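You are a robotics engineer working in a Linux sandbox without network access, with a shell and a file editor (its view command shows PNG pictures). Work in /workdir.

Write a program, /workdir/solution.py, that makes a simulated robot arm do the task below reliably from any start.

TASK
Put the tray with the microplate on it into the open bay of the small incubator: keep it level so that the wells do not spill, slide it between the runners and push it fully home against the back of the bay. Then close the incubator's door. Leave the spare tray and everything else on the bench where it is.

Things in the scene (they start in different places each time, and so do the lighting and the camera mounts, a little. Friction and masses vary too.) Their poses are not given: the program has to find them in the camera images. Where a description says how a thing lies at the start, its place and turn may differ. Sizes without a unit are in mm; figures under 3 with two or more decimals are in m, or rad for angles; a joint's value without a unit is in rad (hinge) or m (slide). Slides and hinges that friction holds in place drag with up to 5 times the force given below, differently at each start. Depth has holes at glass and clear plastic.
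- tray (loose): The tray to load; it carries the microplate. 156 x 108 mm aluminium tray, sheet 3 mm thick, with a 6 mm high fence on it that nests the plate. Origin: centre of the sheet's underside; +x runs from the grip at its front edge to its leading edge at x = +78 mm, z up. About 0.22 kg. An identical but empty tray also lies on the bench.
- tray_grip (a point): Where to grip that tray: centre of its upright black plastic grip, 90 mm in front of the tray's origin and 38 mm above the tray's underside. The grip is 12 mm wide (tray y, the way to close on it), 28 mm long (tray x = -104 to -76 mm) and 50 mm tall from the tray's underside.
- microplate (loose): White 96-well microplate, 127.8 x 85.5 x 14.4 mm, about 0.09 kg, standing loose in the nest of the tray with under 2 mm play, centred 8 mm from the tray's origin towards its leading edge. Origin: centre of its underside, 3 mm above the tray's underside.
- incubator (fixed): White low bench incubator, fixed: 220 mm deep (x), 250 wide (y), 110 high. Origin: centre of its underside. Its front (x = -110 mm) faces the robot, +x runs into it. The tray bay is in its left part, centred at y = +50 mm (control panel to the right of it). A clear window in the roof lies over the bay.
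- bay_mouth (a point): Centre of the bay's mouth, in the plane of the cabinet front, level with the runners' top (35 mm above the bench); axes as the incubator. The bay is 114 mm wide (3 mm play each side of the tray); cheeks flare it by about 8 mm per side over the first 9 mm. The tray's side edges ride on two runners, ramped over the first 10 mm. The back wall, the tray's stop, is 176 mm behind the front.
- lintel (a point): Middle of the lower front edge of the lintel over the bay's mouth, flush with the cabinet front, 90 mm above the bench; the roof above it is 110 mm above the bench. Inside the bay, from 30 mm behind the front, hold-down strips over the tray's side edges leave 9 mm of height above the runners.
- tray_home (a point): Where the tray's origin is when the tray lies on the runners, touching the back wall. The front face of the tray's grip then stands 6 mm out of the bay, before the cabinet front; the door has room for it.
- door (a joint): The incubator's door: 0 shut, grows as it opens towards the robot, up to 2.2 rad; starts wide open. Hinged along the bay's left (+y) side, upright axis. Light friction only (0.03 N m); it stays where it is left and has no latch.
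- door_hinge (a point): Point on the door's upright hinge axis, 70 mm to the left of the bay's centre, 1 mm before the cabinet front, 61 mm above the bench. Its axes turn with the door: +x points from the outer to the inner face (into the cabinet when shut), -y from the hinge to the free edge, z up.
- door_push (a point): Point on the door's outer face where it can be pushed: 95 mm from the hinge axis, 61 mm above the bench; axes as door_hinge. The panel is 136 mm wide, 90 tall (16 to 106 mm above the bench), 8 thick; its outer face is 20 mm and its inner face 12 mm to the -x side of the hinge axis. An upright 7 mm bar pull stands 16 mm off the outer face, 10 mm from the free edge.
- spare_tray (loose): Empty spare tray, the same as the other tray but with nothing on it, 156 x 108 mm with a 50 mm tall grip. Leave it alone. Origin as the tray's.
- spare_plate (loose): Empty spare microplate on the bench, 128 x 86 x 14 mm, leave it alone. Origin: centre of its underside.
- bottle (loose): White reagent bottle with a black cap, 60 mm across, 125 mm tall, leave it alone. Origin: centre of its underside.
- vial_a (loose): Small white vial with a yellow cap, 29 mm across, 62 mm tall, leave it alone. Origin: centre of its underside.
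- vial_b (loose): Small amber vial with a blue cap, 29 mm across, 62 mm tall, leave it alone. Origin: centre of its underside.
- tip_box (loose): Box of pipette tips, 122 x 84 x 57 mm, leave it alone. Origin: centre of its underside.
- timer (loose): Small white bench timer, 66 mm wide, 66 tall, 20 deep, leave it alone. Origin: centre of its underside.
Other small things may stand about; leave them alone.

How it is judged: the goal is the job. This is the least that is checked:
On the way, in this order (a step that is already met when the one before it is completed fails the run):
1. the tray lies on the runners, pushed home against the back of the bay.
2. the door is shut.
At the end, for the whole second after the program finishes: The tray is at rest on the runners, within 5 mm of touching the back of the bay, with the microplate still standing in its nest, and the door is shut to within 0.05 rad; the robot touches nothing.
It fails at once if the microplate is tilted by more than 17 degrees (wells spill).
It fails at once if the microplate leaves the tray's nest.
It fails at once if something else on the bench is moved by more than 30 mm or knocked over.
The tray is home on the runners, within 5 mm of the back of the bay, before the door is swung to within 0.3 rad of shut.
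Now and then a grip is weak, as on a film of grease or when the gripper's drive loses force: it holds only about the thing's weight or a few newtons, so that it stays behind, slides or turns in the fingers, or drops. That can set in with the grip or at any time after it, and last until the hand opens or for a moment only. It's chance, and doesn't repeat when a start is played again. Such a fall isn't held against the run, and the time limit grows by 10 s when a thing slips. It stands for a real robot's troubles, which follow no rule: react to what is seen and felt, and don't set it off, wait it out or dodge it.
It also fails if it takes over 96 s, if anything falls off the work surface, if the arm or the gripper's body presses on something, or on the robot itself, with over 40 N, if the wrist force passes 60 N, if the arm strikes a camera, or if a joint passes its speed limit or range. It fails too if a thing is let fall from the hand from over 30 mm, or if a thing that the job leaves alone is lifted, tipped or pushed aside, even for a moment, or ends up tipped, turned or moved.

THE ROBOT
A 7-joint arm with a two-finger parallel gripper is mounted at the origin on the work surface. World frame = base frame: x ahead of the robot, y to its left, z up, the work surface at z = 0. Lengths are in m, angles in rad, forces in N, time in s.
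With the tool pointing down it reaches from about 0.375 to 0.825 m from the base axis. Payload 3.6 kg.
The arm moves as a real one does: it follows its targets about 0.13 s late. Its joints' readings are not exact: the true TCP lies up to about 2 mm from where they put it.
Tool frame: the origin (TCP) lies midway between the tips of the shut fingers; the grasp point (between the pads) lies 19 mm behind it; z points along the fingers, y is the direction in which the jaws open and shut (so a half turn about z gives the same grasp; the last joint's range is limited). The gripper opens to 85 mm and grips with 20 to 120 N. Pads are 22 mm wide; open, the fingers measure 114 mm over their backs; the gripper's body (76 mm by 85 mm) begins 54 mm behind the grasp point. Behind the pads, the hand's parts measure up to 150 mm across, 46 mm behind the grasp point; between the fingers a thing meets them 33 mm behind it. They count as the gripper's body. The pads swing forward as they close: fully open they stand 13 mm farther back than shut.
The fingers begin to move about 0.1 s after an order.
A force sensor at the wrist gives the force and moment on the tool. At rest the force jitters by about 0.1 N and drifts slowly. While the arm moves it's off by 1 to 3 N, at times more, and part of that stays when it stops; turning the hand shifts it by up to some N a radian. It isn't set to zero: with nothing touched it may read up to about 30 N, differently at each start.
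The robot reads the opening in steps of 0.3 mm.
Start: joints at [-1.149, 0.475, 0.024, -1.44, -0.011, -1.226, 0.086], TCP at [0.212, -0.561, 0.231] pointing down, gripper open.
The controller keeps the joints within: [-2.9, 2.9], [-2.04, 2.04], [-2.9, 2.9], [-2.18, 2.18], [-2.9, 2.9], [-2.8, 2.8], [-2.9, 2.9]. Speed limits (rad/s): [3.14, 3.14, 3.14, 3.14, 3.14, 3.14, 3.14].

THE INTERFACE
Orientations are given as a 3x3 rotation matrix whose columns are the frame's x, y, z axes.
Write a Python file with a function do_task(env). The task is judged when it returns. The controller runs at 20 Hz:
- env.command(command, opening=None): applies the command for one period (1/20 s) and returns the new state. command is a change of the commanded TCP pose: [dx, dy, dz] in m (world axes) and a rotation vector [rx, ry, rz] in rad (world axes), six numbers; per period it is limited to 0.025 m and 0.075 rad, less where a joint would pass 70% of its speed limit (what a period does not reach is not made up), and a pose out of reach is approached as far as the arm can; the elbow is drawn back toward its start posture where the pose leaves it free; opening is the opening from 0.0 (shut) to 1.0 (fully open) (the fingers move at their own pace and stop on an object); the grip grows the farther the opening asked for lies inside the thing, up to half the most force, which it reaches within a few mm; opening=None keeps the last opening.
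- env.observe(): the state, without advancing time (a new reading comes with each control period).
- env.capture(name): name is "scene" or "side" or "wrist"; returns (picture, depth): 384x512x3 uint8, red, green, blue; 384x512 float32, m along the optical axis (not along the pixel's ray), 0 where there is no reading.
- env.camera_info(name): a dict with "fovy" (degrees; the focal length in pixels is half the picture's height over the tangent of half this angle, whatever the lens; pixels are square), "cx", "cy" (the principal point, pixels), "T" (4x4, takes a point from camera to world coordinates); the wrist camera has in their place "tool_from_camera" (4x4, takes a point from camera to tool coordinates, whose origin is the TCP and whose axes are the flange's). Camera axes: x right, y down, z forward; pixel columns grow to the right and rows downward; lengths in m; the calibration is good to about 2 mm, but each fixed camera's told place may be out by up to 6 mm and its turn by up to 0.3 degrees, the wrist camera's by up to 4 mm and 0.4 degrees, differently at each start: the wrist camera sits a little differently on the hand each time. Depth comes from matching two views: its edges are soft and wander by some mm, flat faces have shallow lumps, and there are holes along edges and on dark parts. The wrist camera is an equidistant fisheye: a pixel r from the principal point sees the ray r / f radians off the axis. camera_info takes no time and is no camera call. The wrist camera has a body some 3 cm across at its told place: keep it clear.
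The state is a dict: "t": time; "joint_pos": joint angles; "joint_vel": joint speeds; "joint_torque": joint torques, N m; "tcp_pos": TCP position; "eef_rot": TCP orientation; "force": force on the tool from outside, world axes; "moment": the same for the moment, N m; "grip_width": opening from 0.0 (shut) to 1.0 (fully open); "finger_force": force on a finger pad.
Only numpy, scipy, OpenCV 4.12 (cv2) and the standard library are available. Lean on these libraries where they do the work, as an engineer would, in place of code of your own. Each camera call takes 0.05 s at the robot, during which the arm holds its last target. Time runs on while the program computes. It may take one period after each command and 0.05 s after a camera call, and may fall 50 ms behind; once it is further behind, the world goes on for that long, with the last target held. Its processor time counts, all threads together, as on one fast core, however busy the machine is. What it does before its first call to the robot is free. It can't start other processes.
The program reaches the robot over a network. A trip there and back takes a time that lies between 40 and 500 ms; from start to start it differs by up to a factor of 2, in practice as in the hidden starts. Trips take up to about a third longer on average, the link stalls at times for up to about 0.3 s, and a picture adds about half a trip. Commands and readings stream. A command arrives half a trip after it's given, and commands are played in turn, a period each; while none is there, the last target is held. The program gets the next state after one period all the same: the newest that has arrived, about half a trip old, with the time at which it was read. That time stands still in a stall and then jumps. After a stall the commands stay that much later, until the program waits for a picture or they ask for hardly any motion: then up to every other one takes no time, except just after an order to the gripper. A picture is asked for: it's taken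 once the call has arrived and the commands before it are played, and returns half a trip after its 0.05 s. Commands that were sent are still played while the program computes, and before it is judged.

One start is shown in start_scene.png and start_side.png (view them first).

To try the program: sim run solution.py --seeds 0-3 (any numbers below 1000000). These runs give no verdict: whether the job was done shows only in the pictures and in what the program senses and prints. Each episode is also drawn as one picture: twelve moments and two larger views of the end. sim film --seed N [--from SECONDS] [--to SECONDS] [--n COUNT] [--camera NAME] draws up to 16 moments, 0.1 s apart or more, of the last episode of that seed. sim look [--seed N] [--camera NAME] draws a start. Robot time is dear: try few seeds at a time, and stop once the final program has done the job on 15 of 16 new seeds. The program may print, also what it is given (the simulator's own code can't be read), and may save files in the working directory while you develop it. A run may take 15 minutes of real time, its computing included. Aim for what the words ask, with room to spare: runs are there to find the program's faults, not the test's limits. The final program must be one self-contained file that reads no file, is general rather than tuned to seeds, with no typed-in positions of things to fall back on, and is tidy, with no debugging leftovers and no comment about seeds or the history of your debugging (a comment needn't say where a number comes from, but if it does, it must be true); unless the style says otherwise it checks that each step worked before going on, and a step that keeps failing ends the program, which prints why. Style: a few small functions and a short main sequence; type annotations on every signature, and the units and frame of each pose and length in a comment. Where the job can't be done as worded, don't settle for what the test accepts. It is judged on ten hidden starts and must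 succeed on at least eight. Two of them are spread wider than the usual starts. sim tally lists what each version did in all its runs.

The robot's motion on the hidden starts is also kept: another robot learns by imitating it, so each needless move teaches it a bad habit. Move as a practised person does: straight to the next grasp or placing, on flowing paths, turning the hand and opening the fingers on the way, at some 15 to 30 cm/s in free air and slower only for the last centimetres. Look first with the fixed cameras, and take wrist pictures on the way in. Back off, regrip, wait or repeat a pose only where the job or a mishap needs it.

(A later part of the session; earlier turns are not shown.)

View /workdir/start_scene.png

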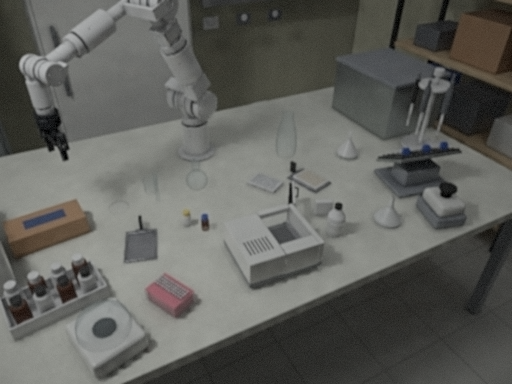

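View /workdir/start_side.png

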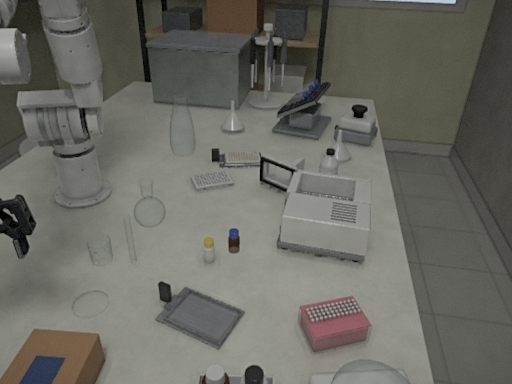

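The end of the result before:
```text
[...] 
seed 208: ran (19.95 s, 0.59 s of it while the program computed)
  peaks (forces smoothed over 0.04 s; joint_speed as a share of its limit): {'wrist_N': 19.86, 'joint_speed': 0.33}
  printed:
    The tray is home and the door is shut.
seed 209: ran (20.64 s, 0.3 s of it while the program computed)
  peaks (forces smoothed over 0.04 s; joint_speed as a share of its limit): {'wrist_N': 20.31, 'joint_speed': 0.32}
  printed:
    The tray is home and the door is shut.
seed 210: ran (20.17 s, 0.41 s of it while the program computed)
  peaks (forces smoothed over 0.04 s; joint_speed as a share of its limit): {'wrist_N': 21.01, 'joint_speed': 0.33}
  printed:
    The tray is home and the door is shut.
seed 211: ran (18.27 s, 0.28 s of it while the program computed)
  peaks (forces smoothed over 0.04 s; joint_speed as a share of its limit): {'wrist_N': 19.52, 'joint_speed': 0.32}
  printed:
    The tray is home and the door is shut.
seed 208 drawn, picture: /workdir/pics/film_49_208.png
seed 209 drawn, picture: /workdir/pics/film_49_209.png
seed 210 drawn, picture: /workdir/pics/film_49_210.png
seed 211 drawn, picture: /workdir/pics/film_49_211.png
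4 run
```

```bash
cd /workdir && sim run solution.py --seeds 212-215; cat > dev/ends.py <<'E'
import sys,glob,cv2,numpy as np,os
ims=[]
for s in sys.argv[1:]:
    f=max(glob.glob(f'pics/film_*_{s}.png'),key=os.path.getmtime); im=cv2.resize(cv2.imread(f)[675:],None,fx=.66,fy=.66,interpolation=cv2.INTER_AREA)
    cv2.putText(im,s,(5,40),0,.8,(0,0,255),2); ims.append(im)
cv2.imwrite('pics/ends.png',np.vstack([np.hstack(ims[i:i+2]) for i in range(0,len(ims),2)]))
E
python dev/ends.py 208 209 210 211 212 213 214 215; sim tally | tail -2
```

View /workdir/pics/ends.png

```text
seed 212: ran (20.32 s, 0.42 s of it while the program computed)
  peaks (forces smoothed over 0.04 s; joint_speed as a share of its limit): {'wrist_N': 17.47, 'joint_speed': 0.31}
  printed:
    The tray is home and the door is shut.
seed 213: ran (18.17 s, 0.36 s of it while the program computed)
  peaks (forces smoothed over 0.04 s; joint_speed as a share of its limit): {'wrist_N': 18.92, 'joint_speed': 0.33}
  printed:
    The tray is home and the door is shut.
seed 214: ran (26.12 s, 0.42 s of it while the program computed)
  peaks (forces smoothed over 0.04 s; joint_speed as a share of its limit): {'wrist_N': 20.21, 'joint_speed': 0.34}
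  printed:
    Mishap: the tray slipped in the fingers.
    Mishap: the tray slipped in the fingers.
    The tray is home and the door is shut.
seed 215: ran (17.51 s, 0.42 s of it while the program computed)
  peaks (forces smoothed over 0.04 s; joint_speed as a share of its limit): {'wrist_N': 19.7, 'joint_speed': 0.31}
  printed:
    The tray is home and the door is shut.
seed 212 drawn, picture: /workdir/pics/film_53_212.png
seed 213 drawn, picture: /workdir/pics/film_53_213.png
seed 214 drawn, picture: /workdir/pics/film_53_214.png
seed 215 drawn, picture: /workdir/pics/film_53_215.png
4 run
version 15, solution.py: 4 runs, on seeds 204-207; peak wrist force 24 N, highest fall 4 mm, largest shift of a thing to be left alone 0 mm
version 16, solution.py as it stands: 8 runs, on seeds 208-215; peak wrist force 21 N, highest fall 2 mm, largest shift of a thing to be left alone 0 mm
```

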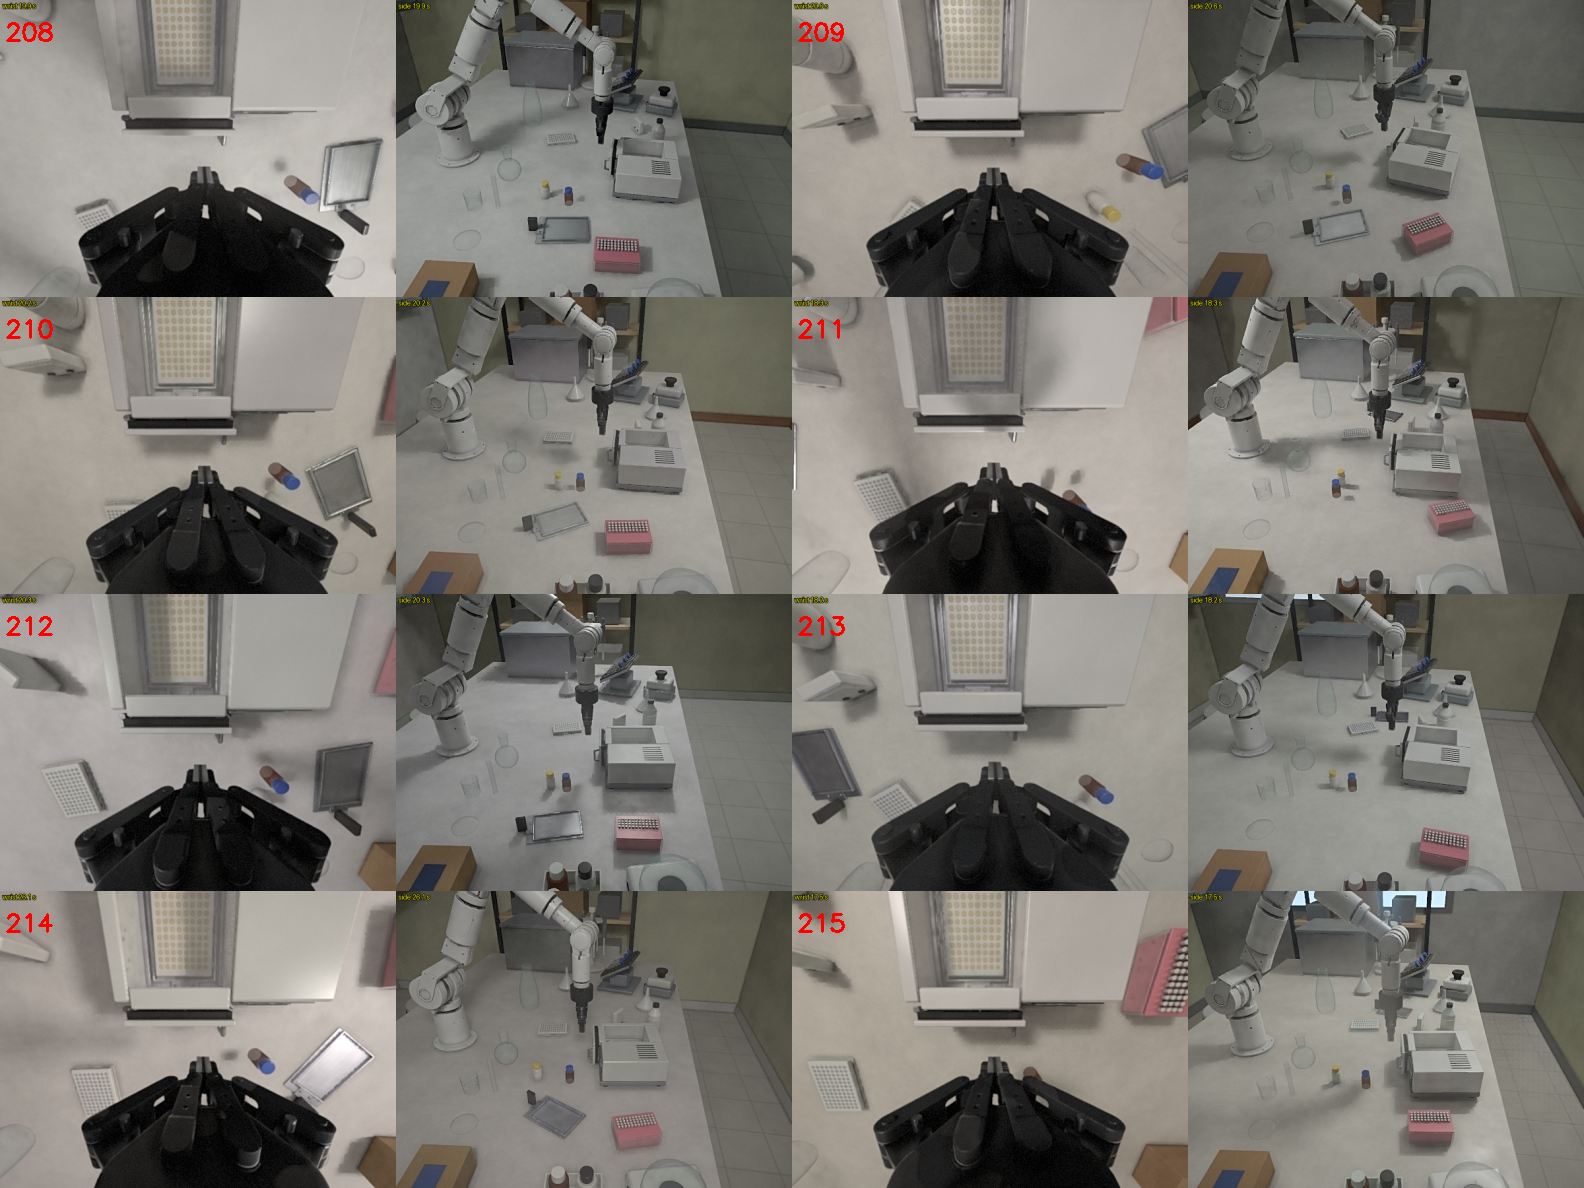

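```bash
cd /workdir && sim film --seed 214 --from 6.3 --to 13.8 --n 16 --camera wrist
```

```text
picture: /workdir/pics/part_7_214.png
```

View /workdir/pics/part_7_214.png

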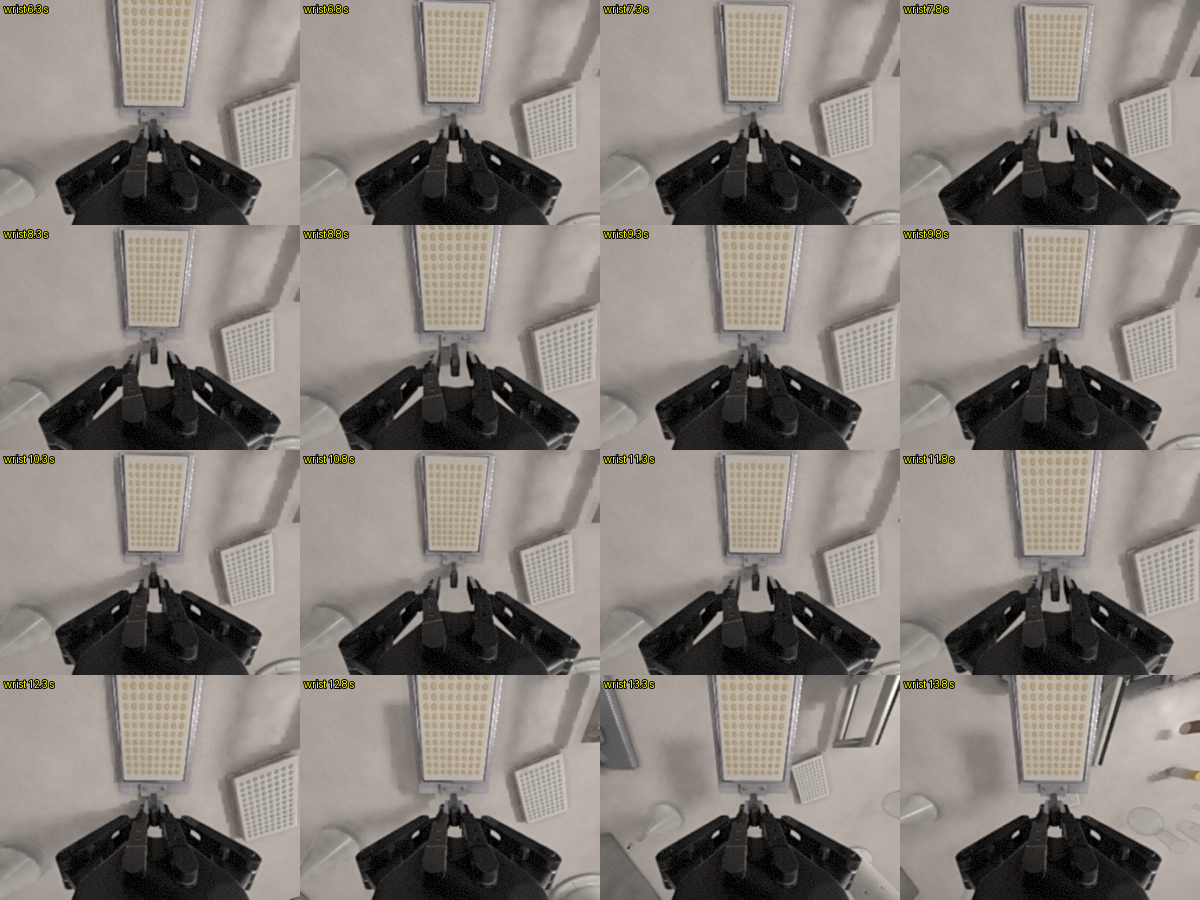

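```bash
cd /workdir && sim run solution.py --seeds 216-219 | grep -v drawn; sim tally | tail -1
```

```text
seed 216: ran (20.88 s, 0.36 s of it while the program computed)
  peaks (forces smoothed over 0.04 s; joint_speed as a share of its limit): {'wrist_N': 22.43, 'joint_speed': 0.33}
  printed:
    The tray is home and the door is shut.
seed 217: ran (20.0 s, 0.38 s of it while the program computed)
  peaks (forces smoothed over 0.04 s; joint_speed as a share of its limit): {'wrist_N': 18.77, 'joint_speed': 0.32}
  printed:
    The tray is home and the door is shut.
seed 218: ran (20.72 s, 0.26 s of it while the program computed)
  peaks (forces smoothed over 0.04 s; joint_speed as a share of its limit): {'wrist_N': 20.42, 'joint_speed': 0.32}
  printed:
    The tray is home and the door is shut.
seed 219: ran (29.47 s, 0.37 s of it while the program computed)
  peaks (forces smoothed over 0.04 s; joint_speed as a share of its limit): {'wrist_N': 17.86, 'joint_speed': 0.3}
  printed:
    Mishap: the tray slipped or caught on its way into the bay.
    Mishap: the tray slipped in the fingers.
    The tray is home and the door is shut.
4 run
version 16, solution.py as it stands: 12 runs, on seeds 208-219; peak wrist force 22 N, highest fall 8 mm, largest shift of a thing to be left alone 0 mm
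```

```bash
cd /workdir && sim film --seed 219 --from 7 --to 19 --n 16 --camera wrist
```

```bash
cd /workdir && cp $(ls -t pics/film_*_219.png | head -1) pics/a.png
```

View /workdir/pics/a.png

View /workdir/pics/part_8_219.png

```text
picture: /workdir/pics/part_8_219.png
```

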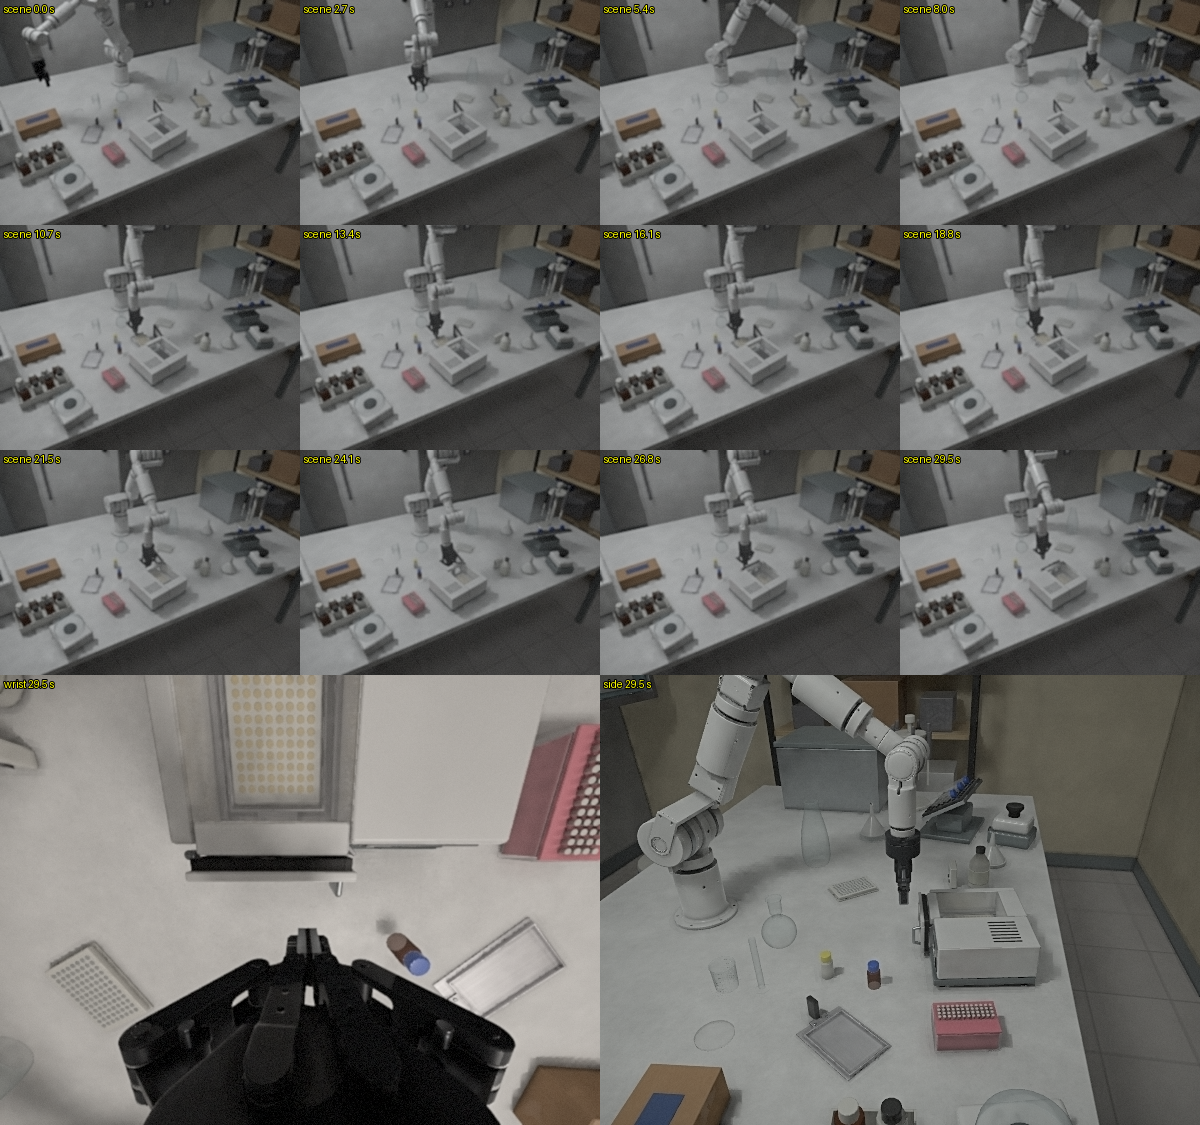

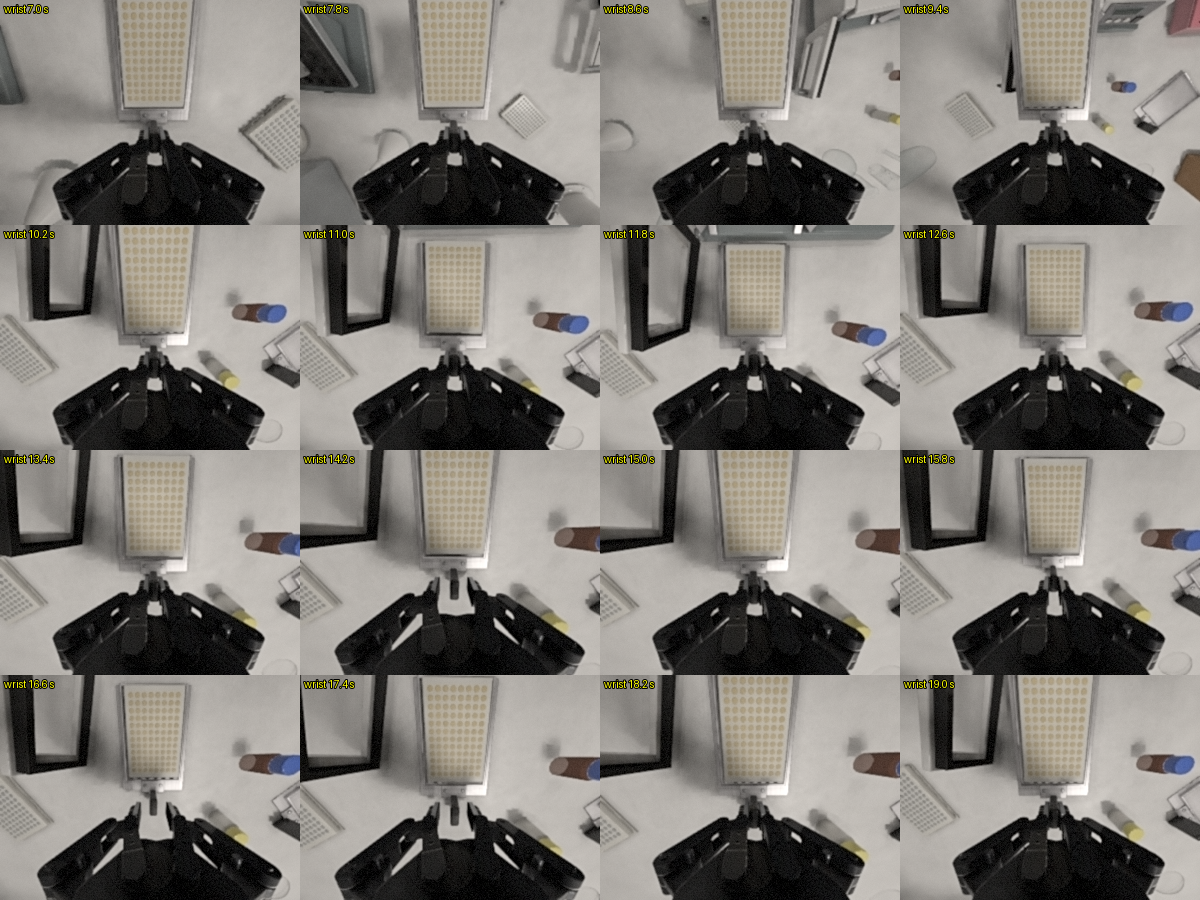

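```bash
cd /workdir && sim film --seed 219 --from 10.3 --to 12.5 --n 12 --camera wrist; sim run solution.py --seeds 220-223 | grep -v drawn; python dev/ends.py 216 217 218 219 220 221 222 223; sim tally | tail -1
```

View /workdir/pics/part_9_219.png

View /workdir/pics/ends.png

```text
picture: /workdir/pics/part_9_219.png
seed 220: ran (21.18 s, 0.37 s of it while the program computed)
  peaks (forces smoothed over 0.04 s; joint_speed as a share of its limit): {'wrist_N': 21.31, 'joint_speed': 0.3}
  printed:
    The tray is home and the door is shut.
seed 221: ran (17.58 s, 0.31 s of it while the program computed)
  peaks (forces smoothed over 0.04 s; joint_speed as a share of its limit): {'wrist_N': 19.89, 'joint_speed': 0.32}
  printed:
    The tray is home and the door is shut.
seed 222: ran (18.52 s, 0.33 s of it while the program computed)
  peaks (forces smoothed over 0.04 s; joint_speed as a share of its limit): {'wrist_N': 19.69, 'joint_speed': 0.32}
  printed:
    The tray is home and the door is shut.
seed 223: ran (20.18 s, 0.39 s of it while the program computed)
  peaks (forces smoothed over 0.04 s; joint_speed as a share of its limit): {'wrist_N': 20.7, 'joint_speed': 0.34}
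  printed:
    The tray is home and the door is shut.
4 run
version 16, solution.py as it stands: 16 runs, on seeds 208-223; peak wrist force 22 N, highest fall 8 mm, largest shift of a thing to be left alone 0 mm
```

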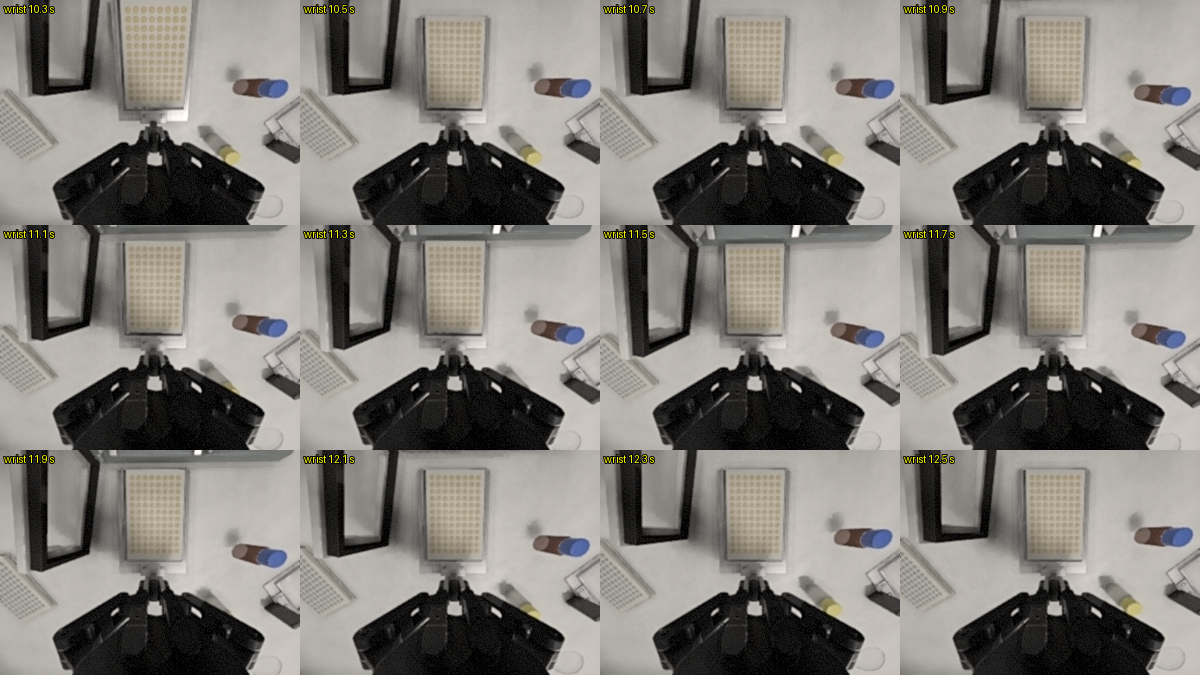

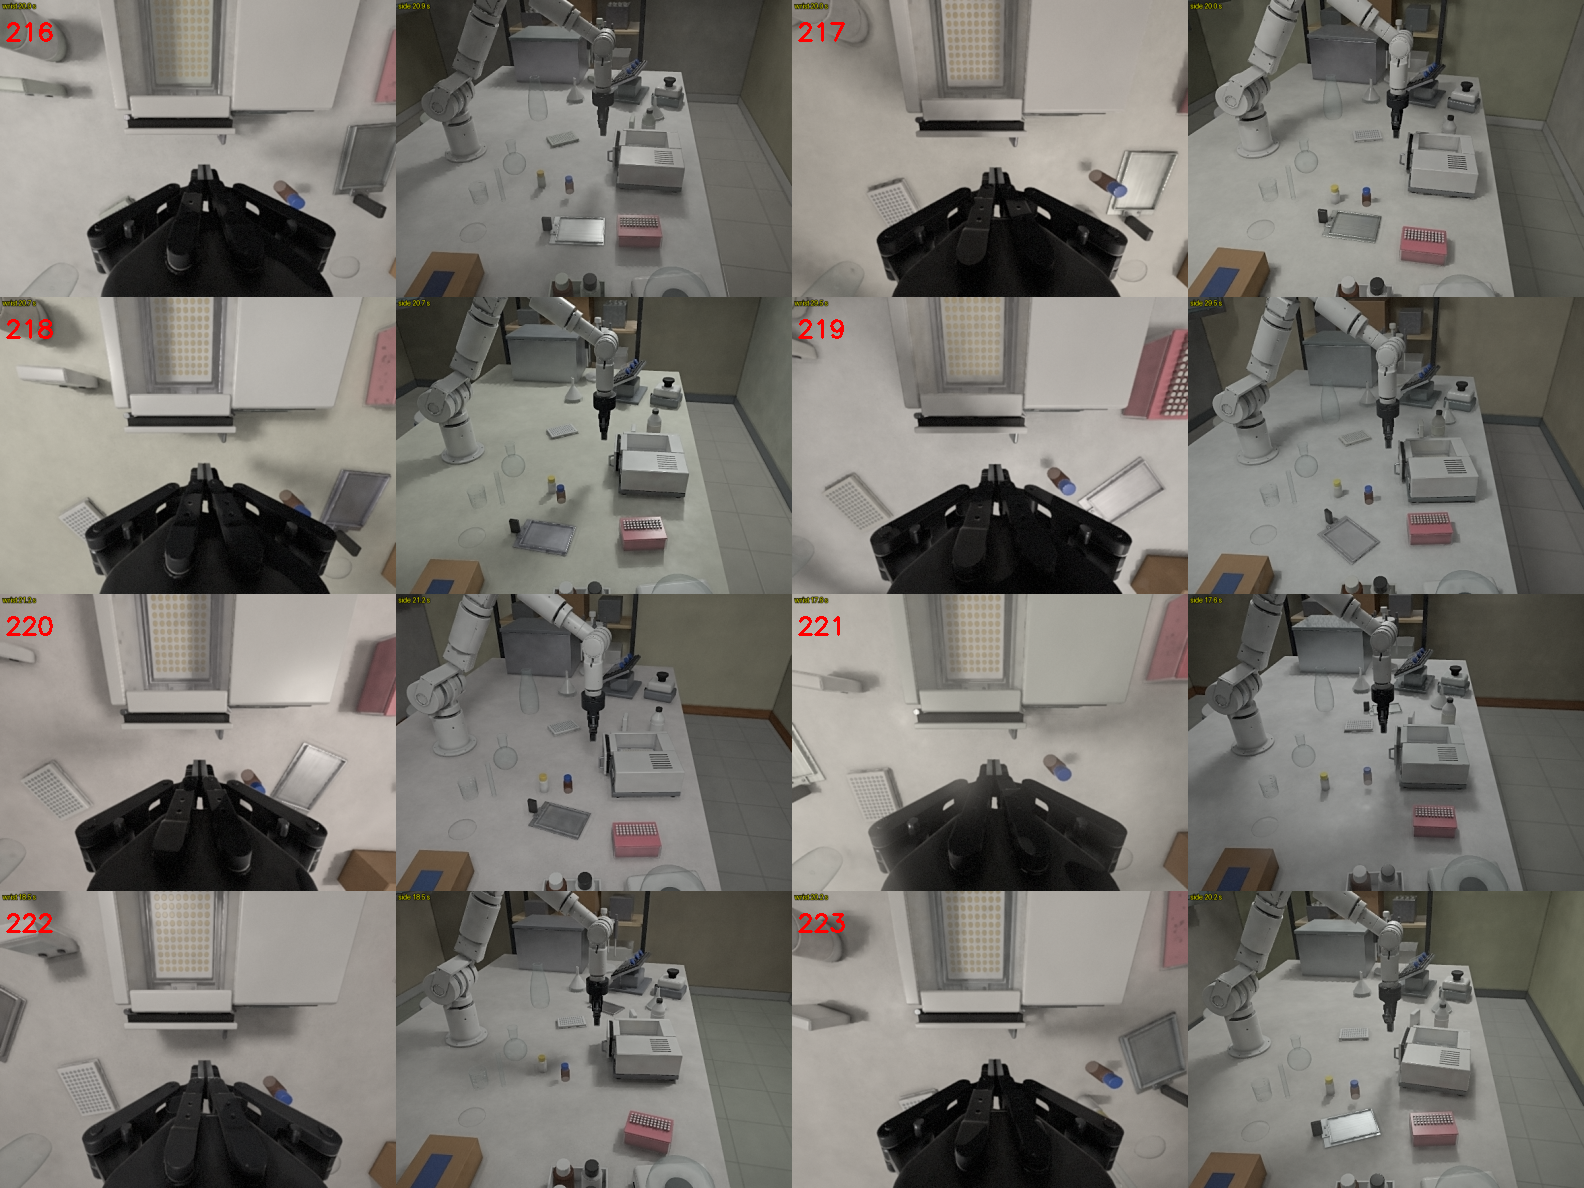

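```bash
cd /workdir && python - <<'E'
import ast,re
s=open('solution.py').read(); t=ast.parse(s)
names=[a.asname or a.name for n in t.body if isinstance(n,(ast.Import,ast.ImportFrom)) for a in n.names]
names+=[x.id for n in t.body if isinstance(n,ast.Assign) for x in ast.walk(n.targets[0]) if isinstance(x,ast.Name)]
print('unused',[n for n in names if len(re.findall(r'\b%s\b'%n,s))<2])
print('untyped',[f.name for f in ast.walk(t) if isinstance(f,ast.FunctionDef) and (f.returns is None or any(a.annotation is None and a.arg!='self' for a in f.args.args))])
print(len(s.splitlines()),'lines;',re.findall(r'seed|debug|open\(|TODO',s))
E
sim tally | tail -3
```

```text
unused ['annotations']
untyped []
688 lines; []
version 14, solution.py: 4 runs, on seeds 200-203; peak wrist force 23 N, highest fall 2 mm, largest shift of a thing to be left alone 0 mm
version 15, solution.py: 4 runs, on seeds 204-207; peak wrist force 24 N, highest fall 4 mm, largest shift of a thing to be left alone 0 mm
version 16, solution.py as it stands: 16 runs, on seeds 208-223; peak wrist force 22 N, highest fall 8 mm, largest shift of a thing to be left alone 0 mm
```

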